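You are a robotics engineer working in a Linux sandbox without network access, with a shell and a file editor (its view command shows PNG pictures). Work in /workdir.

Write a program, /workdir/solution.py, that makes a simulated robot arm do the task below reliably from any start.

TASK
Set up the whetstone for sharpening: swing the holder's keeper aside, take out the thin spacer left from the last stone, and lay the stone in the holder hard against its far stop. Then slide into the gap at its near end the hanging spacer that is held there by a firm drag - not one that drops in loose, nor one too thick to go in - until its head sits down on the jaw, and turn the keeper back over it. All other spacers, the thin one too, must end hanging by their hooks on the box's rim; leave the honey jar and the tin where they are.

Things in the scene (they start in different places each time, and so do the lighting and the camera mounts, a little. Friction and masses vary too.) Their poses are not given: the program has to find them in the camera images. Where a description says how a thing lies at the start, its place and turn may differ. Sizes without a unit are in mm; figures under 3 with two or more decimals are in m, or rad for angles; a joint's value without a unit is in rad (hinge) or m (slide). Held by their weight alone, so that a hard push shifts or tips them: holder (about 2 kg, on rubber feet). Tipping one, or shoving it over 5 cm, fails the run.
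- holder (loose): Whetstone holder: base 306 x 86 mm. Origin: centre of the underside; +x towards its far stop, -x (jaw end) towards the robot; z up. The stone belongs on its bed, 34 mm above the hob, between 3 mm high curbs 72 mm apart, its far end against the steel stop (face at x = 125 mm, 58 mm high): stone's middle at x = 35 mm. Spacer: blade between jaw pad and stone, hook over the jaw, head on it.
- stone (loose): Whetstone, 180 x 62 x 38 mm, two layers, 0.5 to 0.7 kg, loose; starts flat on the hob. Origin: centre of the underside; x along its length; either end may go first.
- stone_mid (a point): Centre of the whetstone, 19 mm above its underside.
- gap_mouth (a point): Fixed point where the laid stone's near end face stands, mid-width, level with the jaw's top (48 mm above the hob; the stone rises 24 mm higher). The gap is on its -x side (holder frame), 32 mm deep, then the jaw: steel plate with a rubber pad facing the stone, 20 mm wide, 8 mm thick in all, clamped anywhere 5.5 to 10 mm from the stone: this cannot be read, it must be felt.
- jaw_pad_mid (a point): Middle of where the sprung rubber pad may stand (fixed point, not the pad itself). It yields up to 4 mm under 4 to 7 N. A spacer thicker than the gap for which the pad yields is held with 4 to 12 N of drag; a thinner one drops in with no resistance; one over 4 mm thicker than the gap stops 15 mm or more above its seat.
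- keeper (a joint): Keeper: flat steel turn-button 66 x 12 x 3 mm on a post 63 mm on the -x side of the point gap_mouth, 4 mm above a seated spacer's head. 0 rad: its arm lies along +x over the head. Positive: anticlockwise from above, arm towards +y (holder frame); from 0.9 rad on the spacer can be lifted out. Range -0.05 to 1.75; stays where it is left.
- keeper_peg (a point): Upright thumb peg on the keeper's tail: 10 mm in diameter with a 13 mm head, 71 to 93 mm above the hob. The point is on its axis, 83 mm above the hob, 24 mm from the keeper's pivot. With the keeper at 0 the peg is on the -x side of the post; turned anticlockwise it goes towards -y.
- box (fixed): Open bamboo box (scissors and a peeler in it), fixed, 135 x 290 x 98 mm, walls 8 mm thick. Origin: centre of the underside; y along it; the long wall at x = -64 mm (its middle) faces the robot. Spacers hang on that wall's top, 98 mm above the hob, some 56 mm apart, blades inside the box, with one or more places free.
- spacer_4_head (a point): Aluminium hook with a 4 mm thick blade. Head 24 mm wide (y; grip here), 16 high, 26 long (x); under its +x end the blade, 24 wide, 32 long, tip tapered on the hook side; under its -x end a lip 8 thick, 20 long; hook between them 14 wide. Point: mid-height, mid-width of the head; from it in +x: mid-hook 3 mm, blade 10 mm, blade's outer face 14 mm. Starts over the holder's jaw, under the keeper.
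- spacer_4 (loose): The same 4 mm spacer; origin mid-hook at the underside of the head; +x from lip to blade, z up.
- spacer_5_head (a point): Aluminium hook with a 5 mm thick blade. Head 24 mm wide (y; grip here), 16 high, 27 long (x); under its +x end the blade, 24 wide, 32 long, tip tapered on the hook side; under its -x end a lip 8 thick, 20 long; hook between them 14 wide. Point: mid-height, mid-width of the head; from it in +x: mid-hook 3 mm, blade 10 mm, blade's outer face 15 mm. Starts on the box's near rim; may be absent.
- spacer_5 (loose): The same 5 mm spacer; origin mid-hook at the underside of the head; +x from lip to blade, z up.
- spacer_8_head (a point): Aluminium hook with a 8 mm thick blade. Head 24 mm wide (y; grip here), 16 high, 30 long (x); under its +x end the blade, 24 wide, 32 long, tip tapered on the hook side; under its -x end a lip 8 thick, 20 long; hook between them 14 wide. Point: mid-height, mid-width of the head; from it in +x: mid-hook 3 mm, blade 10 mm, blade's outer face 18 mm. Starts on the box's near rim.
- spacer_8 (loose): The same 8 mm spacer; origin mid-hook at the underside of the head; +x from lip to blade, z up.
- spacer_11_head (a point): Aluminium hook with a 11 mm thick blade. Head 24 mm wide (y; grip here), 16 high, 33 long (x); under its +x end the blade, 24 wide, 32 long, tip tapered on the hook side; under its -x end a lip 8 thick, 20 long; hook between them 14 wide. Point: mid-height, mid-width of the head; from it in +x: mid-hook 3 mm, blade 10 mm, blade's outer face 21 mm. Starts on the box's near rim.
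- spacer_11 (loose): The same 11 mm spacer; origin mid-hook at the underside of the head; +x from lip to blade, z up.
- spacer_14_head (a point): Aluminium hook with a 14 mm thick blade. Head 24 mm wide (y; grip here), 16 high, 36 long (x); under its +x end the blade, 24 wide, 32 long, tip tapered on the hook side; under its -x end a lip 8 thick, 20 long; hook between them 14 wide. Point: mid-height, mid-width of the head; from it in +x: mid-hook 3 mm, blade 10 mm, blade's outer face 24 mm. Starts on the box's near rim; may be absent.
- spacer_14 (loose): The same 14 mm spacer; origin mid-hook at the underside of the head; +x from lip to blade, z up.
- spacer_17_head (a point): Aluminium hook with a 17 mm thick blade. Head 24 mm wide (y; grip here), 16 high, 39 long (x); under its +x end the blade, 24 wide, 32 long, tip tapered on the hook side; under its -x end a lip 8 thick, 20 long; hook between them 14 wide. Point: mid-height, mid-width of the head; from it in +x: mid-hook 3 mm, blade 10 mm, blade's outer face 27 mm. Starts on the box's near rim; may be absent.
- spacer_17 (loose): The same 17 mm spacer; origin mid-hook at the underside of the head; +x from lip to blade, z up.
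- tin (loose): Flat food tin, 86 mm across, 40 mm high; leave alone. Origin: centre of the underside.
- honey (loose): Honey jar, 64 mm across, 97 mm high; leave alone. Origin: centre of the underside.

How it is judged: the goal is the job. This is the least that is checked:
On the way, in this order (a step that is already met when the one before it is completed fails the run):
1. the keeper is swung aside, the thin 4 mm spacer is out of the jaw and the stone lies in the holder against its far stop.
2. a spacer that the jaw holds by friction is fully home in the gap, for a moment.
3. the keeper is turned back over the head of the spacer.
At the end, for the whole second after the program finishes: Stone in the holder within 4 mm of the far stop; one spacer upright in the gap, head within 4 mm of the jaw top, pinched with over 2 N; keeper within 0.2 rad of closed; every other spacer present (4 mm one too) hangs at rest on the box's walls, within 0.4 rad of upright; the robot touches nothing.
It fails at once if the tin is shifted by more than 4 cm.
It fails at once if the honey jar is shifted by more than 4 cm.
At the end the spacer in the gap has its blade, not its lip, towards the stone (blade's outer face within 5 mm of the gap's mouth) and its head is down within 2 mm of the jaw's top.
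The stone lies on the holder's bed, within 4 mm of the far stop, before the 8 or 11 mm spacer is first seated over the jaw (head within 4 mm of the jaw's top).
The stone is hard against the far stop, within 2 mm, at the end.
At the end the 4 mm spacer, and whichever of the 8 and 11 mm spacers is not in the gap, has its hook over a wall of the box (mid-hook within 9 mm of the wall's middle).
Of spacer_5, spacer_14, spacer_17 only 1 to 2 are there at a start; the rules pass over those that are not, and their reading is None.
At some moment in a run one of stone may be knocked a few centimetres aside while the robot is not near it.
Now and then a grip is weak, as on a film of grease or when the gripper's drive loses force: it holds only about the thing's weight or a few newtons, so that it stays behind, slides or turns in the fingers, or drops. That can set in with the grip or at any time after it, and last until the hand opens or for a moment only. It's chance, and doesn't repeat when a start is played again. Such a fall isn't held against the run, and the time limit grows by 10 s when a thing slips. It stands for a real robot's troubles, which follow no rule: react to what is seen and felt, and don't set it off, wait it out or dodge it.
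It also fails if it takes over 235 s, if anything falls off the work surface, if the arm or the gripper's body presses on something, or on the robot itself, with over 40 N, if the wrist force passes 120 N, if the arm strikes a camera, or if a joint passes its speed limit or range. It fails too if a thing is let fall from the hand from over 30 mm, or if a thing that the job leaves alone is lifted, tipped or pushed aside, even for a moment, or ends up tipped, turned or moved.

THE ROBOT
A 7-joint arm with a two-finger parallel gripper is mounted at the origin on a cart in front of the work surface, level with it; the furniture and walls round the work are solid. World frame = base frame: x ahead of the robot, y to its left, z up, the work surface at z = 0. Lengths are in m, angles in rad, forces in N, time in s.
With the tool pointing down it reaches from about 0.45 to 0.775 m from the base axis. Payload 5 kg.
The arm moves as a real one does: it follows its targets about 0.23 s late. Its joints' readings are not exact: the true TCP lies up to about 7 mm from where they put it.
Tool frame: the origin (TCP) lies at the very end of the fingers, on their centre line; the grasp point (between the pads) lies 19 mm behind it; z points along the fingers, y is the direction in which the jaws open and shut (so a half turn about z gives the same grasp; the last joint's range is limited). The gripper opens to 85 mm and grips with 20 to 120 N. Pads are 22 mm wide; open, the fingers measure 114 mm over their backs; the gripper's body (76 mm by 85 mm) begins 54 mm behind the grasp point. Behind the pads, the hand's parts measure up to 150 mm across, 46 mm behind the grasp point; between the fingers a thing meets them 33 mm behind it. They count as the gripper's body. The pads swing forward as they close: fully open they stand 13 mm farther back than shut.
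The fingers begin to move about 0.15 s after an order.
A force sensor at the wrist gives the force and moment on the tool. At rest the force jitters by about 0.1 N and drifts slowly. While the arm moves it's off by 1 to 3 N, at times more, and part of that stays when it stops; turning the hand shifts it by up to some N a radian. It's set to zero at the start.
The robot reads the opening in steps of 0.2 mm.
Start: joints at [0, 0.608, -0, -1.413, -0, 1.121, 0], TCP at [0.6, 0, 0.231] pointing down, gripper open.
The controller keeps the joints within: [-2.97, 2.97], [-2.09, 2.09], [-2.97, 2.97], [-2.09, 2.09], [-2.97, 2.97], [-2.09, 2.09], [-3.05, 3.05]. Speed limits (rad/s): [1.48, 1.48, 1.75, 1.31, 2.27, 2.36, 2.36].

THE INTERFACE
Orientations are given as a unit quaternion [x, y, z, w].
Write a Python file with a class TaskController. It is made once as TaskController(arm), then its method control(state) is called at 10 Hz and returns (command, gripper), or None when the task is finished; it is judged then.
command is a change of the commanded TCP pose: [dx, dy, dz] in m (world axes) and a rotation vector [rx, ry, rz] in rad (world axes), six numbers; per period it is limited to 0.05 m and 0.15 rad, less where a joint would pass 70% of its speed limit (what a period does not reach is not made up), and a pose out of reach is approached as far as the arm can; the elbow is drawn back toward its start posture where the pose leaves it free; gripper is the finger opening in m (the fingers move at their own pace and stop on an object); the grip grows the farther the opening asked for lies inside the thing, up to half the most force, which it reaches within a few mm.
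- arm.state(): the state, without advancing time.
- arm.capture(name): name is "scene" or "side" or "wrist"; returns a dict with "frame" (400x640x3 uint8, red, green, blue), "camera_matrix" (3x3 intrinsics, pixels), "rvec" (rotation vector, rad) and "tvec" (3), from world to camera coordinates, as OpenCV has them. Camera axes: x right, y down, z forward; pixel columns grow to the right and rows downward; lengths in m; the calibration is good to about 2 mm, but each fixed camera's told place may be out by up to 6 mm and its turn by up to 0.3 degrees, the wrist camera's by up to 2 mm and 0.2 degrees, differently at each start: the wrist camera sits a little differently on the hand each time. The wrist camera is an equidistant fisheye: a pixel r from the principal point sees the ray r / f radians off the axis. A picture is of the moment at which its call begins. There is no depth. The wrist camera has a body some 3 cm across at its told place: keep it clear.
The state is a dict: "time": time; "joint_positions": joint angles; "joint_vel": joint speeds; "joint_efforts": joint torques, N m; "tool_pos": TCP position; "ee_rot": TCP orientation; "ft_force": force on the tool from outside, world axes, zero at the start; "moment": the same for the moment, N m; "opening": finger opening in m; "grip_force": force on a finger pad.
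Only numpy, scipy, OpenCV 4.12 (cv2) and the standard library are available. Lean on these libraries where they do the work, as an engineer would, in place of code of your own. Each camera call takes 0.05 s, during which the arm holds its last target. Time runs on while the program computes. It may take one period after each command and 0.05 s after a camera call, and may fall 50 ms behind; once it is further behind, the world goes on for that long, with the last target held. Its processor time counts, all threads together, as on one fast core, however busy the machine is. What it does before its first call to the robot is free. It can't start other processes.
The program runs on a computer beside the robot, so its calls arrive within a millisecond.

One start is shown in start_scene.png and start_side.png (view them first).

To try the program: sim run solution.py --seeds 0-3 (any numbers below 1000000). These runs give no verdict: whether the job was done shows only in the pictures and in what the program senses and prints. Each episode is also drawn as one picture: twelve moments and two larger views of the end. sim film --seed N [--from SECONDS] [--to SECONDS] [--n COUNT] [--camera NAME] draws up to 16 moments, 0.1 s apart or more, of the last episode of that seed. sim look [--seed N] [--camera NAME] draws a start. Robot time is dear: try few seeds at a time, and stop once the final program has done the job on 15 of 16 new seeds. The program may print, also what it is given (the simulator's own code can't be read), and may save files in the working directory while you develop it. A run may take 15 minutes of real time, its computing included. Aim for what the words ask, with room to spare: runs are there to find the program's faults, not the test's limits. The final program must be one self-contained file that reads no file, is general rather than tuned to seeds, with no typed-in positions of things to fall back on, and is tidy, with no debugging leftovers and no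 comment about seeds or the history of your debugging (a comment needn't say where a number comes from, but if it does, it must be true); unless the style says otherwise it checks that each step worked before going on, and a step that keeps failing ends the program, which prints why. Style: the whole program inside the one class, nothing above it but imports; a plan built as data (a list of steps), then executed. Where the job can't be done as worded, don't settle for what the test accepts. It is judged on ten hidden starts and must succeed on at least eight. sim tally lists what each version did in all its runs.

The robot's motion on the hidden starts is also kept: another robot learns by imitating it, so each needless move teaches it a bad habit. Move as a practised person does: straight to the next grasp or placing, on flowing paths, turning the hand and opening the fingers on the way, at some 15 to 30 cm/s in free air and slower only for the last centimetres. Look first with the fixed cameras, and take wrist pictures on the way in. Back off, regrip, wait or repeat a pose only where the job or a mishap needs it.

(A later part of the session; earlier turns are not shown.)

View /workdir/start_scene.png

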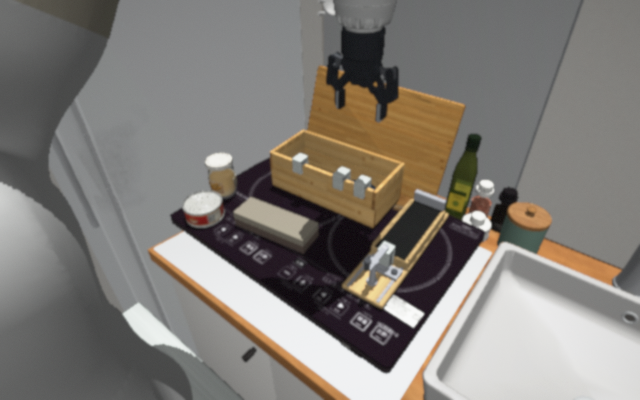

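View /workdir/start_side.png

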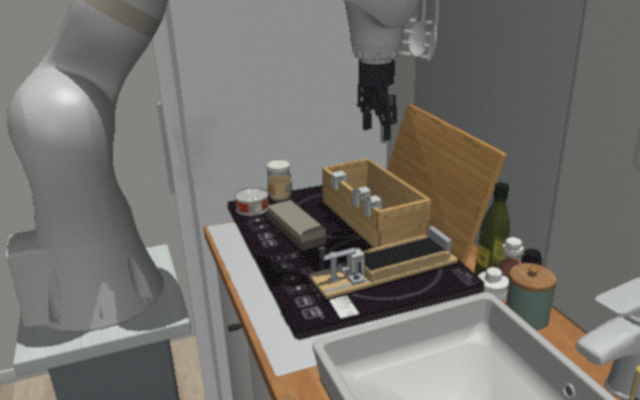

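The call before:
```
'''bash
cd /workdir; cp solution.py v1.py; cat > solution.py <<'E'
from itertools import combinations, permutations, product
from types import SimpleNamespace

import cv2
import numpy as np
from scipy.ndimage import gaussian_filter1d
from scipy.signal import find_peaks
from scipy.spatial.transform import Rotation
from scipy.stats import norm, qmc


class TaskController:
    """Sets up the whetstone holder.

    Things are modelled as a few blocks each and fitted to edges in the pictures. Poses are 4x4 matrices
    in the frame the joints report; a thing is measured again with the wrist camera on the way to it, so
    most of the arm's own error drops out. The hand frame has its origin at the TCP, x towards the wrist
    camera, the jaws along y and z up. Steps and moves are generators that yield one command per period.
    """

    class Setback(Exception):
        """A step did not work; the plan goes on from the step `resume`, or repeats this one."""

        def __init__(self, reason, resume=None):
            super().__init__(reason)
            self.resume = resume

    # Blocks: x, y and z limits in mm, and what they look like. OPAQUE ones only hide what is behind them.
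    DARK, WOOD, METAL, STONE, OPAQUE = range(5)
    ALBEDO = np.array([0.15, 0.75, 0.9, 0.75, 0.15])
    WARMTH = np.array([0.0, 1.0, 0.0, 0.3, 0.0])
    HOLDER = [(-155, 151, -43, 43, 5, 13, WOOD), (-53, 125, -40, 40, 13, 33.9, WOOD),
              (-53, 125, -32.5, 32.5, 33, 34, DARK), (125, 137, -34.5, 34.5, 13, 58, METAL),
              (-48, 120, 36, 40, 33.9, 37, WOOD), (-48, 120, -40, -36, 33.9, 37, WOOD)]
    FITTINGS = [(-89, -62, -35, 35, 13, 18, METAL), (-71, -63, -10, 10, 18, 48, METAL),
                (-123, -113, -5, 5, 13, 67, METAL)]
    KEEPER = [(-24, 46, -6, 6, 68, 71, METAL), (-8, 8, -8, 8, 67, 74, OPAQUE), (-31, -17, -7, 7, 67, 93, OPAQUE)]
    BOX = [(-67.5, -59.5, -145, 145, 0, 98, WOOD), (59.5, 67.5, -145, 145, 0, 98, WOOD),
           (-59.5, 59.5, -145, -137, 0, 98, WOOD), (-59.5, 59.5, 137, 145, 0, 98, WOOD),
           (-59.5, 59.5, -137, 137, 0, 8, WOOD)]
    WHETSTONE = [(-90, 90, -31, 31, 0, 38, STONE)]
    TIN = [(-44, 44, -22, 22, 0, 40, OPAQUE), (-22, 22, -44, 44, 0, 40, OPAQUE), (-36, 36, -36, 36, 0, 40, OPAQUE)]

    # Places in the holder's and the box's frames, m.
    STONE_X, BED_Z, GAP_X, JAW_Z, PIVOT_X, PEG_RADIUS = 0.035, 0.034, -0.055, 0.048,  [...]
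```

```text
0 B [610.  142.5   1.2   3.1] H [ 543.4 -167.2   -0.1   -7.1] S [418.8  96.3  39.2] T [385. 250.] [8, 17, 11] [ 7.9 15.8 10.8] [0.79, 0.76, 0.72, 0.62] [ 0.   0.  48.6] 0.9
1 B [620.2 135.3   0.2  -0.6] H [ 555.8 -142.1   -0.9    6.8] S [414.3  52.1  71.5] T [810. 375.] [8, 11, 5] [ 7.6 10.4  4.6] [0.82, 0.81, 0.87, 0.71] [ 0.   0.  55.3] 0.9
2 B [634.1  54.   -0.8  -4.8] H [ 511.1 -170.1   -0.5   -6.1] S [441.9  13.2  49.1] T [395. 240.] [14, 17, 8, 11] [13.6 16.8  7.6 10.6] [0.81, 0.7, 0.78, 0.92] [ 0.   0.  47.2] 0.9
3 B [618.3 115.8   0.9  -3.6] H [ 517.5 -139.8   -0.1    1.3] S [412.8  95.6  99.8] T [810. 375.] [11, 5, 8] [10.5  4.3  7.5] [0.72, 0.8, 0.81, 0.65] [ 0.   0.  56.1] 0.5
4 B [637.7  51.1  -2.1  -3.2] H [ 553.8 -179.    -1.1   -6. ] S [480.3  19.8  83.7] T [380. 255.] [8, 11, 17] [ 7.3 10.6 16. ] [0.83, 0.8, 0.78, 0.68] [ 0.   0.  18.4] 0.5
5 B [609.2 114.2  -1.5  -5. ] H [ 552.7 -162.    -0.8   -3.1] S [412.5  69.3 101.8] T [800. 375.] [14, 8, 11] [13.5  7.5 10.3] [0.81, 0.83, 0.85, 0.63] [ 0.   0.  42.1] 0.7
6 B [633.6 136.8   1.2  -1.5] H [ 519.  -153.     0.5   -1.6] S [446.6  99.  135. ] T [815. 375.] [17, 14, 11, 8] [16.8 13.7 10.6  7.7] [0.84, 0.83, 0.87, 0.84] [ 0.   0.  49.9] 0.9
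7 B [634.3 119.5  -0.1   4.2] H [ 519.4 -176.9    0.7   -3.9] S [505.8  -8.6 107.9] T [810. 375.] [14, 8, 11] [13.4  7.5 10.6] [0.8, 0.81, 0.79, 0.64] [-300.    25.     9.2] 0.6
8 B [635.2  84.5  -0.2  -1.2] H [ 522.8 -158.3    0.7    4.4] S [423.5 113.3  71.5] T [810. 375.] [8, 17, 11] [ 8.  17.2 10.8] [0.82, 0.84, 0.89, 0.68] [ 0.   0.  63.1] 0.8
9 B [617.5 126.8  -0.    5.2] H [ 526.6 -181.2    0.     4.3] S [422.9  27.8 134.4] T [375. 260.] [11, 8, 5] [10.6  7.6  4.7] [0.87, 0.87, 0.85, 0.89] [ 0.   0.  62.2] 0.9
10 B [634.6  57.4  -1.2   4.3] H [ 555.3 -177.4   -1.6   -5.1] S [489.1  46.8  95.2] T [320. 375.] [17, 8, 11] [16.8  7.6 10.6] [0.81, 0.79, 0.77, 0.54] [0.  0.  9.3] 0.6
11 B [623.8 116.7  -1.3  -3.9] H [ 528.9 -161.7    0.2   -6.9] S [424.5  33.3 127.3] T [810. 375.] [5, 17, 11, 8] [ 5.3 16.1 10.3  7.8] [0.77, 0.75, 0.79, 0.93] [ 0.   0.  53.4] 0.7
12 B [596.5  93.1   1.1  -4.1] H [ 506.3 -176.4   -0.2   -4.7] S [437.6  19.3  75.7] T [390. 220.] [14, 11, 8] [13.5 11.1  7.8] [0.85, 0.81, 0.81, 0.71] [  0.  -25.    8.3] 0.8
13 B [613.  147.8  -0.2  -5.4] H [ 539.3 -142.     0.9   -3.5] S [423.7  61.1  95.1] T [810. 375.] [11, 17, 8, 14] [10.9 16.6  7.7 13.7] [0.76, 0.79, 0.84, 0.69] [ 0.   0.  30.5] 0.8
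14 B [614.5 132.2   0.2   2.9] H [ 540.7 -147.8   -0.7    5.5] S [425.4  48.4 166.6] T [320. 370.] [11, 5, 17, 8] [ 9.8  4.5 16.4  7.4] [0.74, 0.85, 0.88, 0.58] [ 0.   0.  65.5] 0.8
15 B [623.4 144.6   1.3  -1.4] H [ 549.5 -188.6   -0.2   -6.6] S [456.2  85.6  64.7] T [810. 375.] [8, 14, 11] [ 7.5 13.4 10.5] [0.84, 0.78, 0.74, 0.69] [ 0.   0.  26.3] 0.8
16 B [620.5  94.6   0.7   4.4] H [ 527.9 -135.1    0.8   -2.1] S [440.1  51.  116.8] T [320. 370.] [11, 5, 8] [10.5  4.5  7.7] [0.82, 0.72, 0.85, 0.61] [ 0.   0.  47.3] 0.8
17 B [643.1  89.4   0.5   1.5] H [ 549.8 -181.6    0.4   -1.9] S [413.2 108.5  86.3] T [320. 370.] [8, 17, 11, 5] [ 7.7 17.  10.4  4.7] [0.84, 0.84, 0.77, 0.88] [ 0.   0.  80.5] 0.6
18 B [639.7 139.    0.9   1.2] H [ 545.8 -114.8    0.9   -6.4] S [447.6  86.2  47.7] T [815. 375.] [14, 17, 8, 11] [13.6 16.3  7.5 10.5] [0.69, 0.7, 0.75, 0.83] [ 0.   0.  48.4] 0.7
19 B [643.3 111.8  -0.7   0.6] H [ 496.  -187.9   -1.3   -6.9] S [410.8  75.8 120.7] T [810. 375.] [11, 8, 14] [10.9  7.6 13.9] [0.84, 0.77, 0.78, 0.64] [ 0.   0.  86.5] 0.6
20 B [617.8 111.4   0.2   6. ] H [ 526.9 -151.9    0.2    0.3] S [446.8  49.   87. ] T [805. 375.] [14, 11, 17, 8] [13.6 10.7 16.4  7.7] [0.56, 0.75, 0.75, 0.89] [ 0.   0.  26.8] 0.7
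21 B [624.5 138.1  -0.2  -4. ] H [ 549.6 -190.    -1.1   -6.2] S [449.3 -17.5 142.3] T [810. 375.] [14, 5, 8, 11] [13.1  4.3  7.2 10.4] [0.83, 0.73, 0.8, 0.74] [ 0.   0.  41.6] 0.5
22 B [635.1 131.8  -1.2   4.3] H [ 519.4 -191.8   -1.7    2.2] S [447.2  85.7 103.9] T [810. 375.] [8, 5, 11] [ 8.2  4.7 10.7] [0.88, 0.81, 0.83, 0.68] [ 0.   0.  43.1] 0.6
23 B [631.5 110.8   1.3  -2.9] H [ 556.8 -120.3    0.7   -6. ] S [442.5  51.9 152.2] T [810. 375.] [5, 11, 8, 14] [ 4.6 10.7  7.7 13.7] [0.72, 0.72, 0.84, 0.84] [ 0.   0.  47.9] 0.6
24 B [617.3 116.8  -1.   -4.3] H [ 524.  -178.5   -0.3    0.2] S [463.4 109.5  95.4] T [800. 375.] [11, 14, 17, 8] [10.8 13.7 16.6  8.1] [0.79, 0.79, 0.83, 0.9] [ 0.   0.  15.4] 0.7
25 B [608.8  93.3   0.5   3.8] H [ 516.2 -182.9   -1.3   -1.9] S [436.7  94.8  75.1] T [320. 375.] [14, 11, 8] [13.4 10.6  7.7] [0.71, 0.8, 0.81, 0.97] [ 0.   0.  22.4] 0.7
26 B [631.6  84.6   0.3  -3.6] H [ 558.  -189.9   -0.9    3. ] S [413.1  53.3  87. ] T [320. 370.] [8, 11, 17] [ 7.5 10.5 16.7] [0.84, 0.78, 0.78, 0.78] [ 0.   0.  77.7] 0.9
27 B [630.5 126.3  -1.3  -3. ] H [ 517.3 -184.3   -1.3   -2.5] S [429.9 129.5   9.9] T [815. 375.] [17, 11, 8, 5] [16.6 10.5  7.2  4.5] [0.81, 0.8, 0.82, 0.85] [ 0.   0.  28.7] 0.9
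28 B [606.2 102.4  -1.2   5.5] H [ 547.9 -171.8   -1.4   -7. ] S [417.7  94.9  79.5] T [ 815. -325.] [5, 8, 14, 11] [ 4.7  7.6 12.7 10.7] [0.82, 0.75, 0.81, 0.68] [ 0.   0.  39.6] 0.9
29 B [643.2 139.    0.6  -0.8] H [ 557.7 -186.5   -0.3   -3.2] S [425.6  90.5 141.8] T [815. 375.] [14, 11, 8] [13.7 10.7  7.6] [0.85, 0.83, 0.77, 0.81] [ 0.   0.  85.7] 0.9
30 B [636.2  95.2  -0.9  -4.1] H [ 544.9 -153.7   -1.6    1.4] S [419.  106.5 106.1] T [320. 370.] [11, 8, 14] [10.6  7.6 13.6] [0.83, 0.79, 0.83, 0.88] [ 0.   0.  68.7] 0.7
31 B [608.9  90.4  -0.6  -3.5] H [ 546.5 -142.6    0.7   -0.3] S [440.4 104.  102.4] T [320. 370.] [5, 11, 17, 8] [ 4.5 10.6 16.5  7.8] [0.8, 0.77, 0.8, 0.66] [ 0.   0.  28.7] 0.8
32 B [623.6 142.4   0.8   2.2] H [ 509.3 -163.9   -0.2   -2.9] S [461.2 -19.8 149.1] T [805. 375.] [11, 5, 8, 14] [10.7  4.7  7.5 13.7] [0.86, 0.78, 0.85, 0.78] [ 0.   0.  37.2] 0.6
33 B [645.3  38.7  -1.1   0.6] H [ 553.4 -184.9   -1.    -3.6] S [466.   75.4 104.5] T [375. 245.] [11, 17, 8, 14] [10.9 16.8  7.6 13.7] [0.82, 0.83, 0.82, 0.8] [ 0.   0.  40.7] 0.7
34 B [610.3  66.7   0.1   5. ] H [ 520.8 -181.6    0.1    2.4] S [442.9  46.4 118.2] T [320. 370.] [11, 17, 8] [10.7 16.2  7.5] [0.84, 0.86, 0.85, 0.67] [ 0.   0.  30.6] 0.5
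35 B [597.2  93.9  -1.2   5.1] H [ 542.5 -145.8   -2.1    6.8] S [432.2 103.8  96.2] T [320. 370.] [5, 17, 8, 11] [ 4.9 15.5  7.6 10.6] [0.7, 0.62, 0.9, 0.85] [ 0.   0.  15.8] 0.8
36 B [604.4 121.6  -0.9   4.8] H [ 534.  -190.2   -1.6   -1.4] S [412.7  66.2  96.2] T [320. 370.] [17, 8, 11, 5] [16.5  7.6 10.3  4.9] [0.83, 0.83, 0.78, 0.78] [ 0.  0. 45.] 0.9
37 B [579.8  57.8  -1.8  -4.6] H [ 504.3 -191.    -1.6    2.6] S [432.   46.1  92. ] T [395. 225.] [8, 11, 14, 17] [ 8.6 11.3 12.9 16.3] [0.89, 0.81, 0.83, 0.58] [-300.     0.     9.6] 0.9
38 B [626.7 129.1   0.1   0.2] H [ 526.4 -166.6   -0.1    2. ] S [446.1  20.4  90.1] T [815. 375.] [14, 11, 8, 17] [13.5 10.5  7.6 16.4] [0.83, 0.84, 0.87, 0.63] [ 0.   0.  41.5] 1.0
39 B [600.5 139.8  -0.5  -2.7] H [ 557.7 -138.7   -0.2   -2.7] S [417.2  84.9  81.9] T [805. 375.] [14, 11, 8, 17] [12.6 10.7  8.  16.8] [0.86, 0.77, 0.87, 0.69] [ 0.   0.  32.1] 1.0
```

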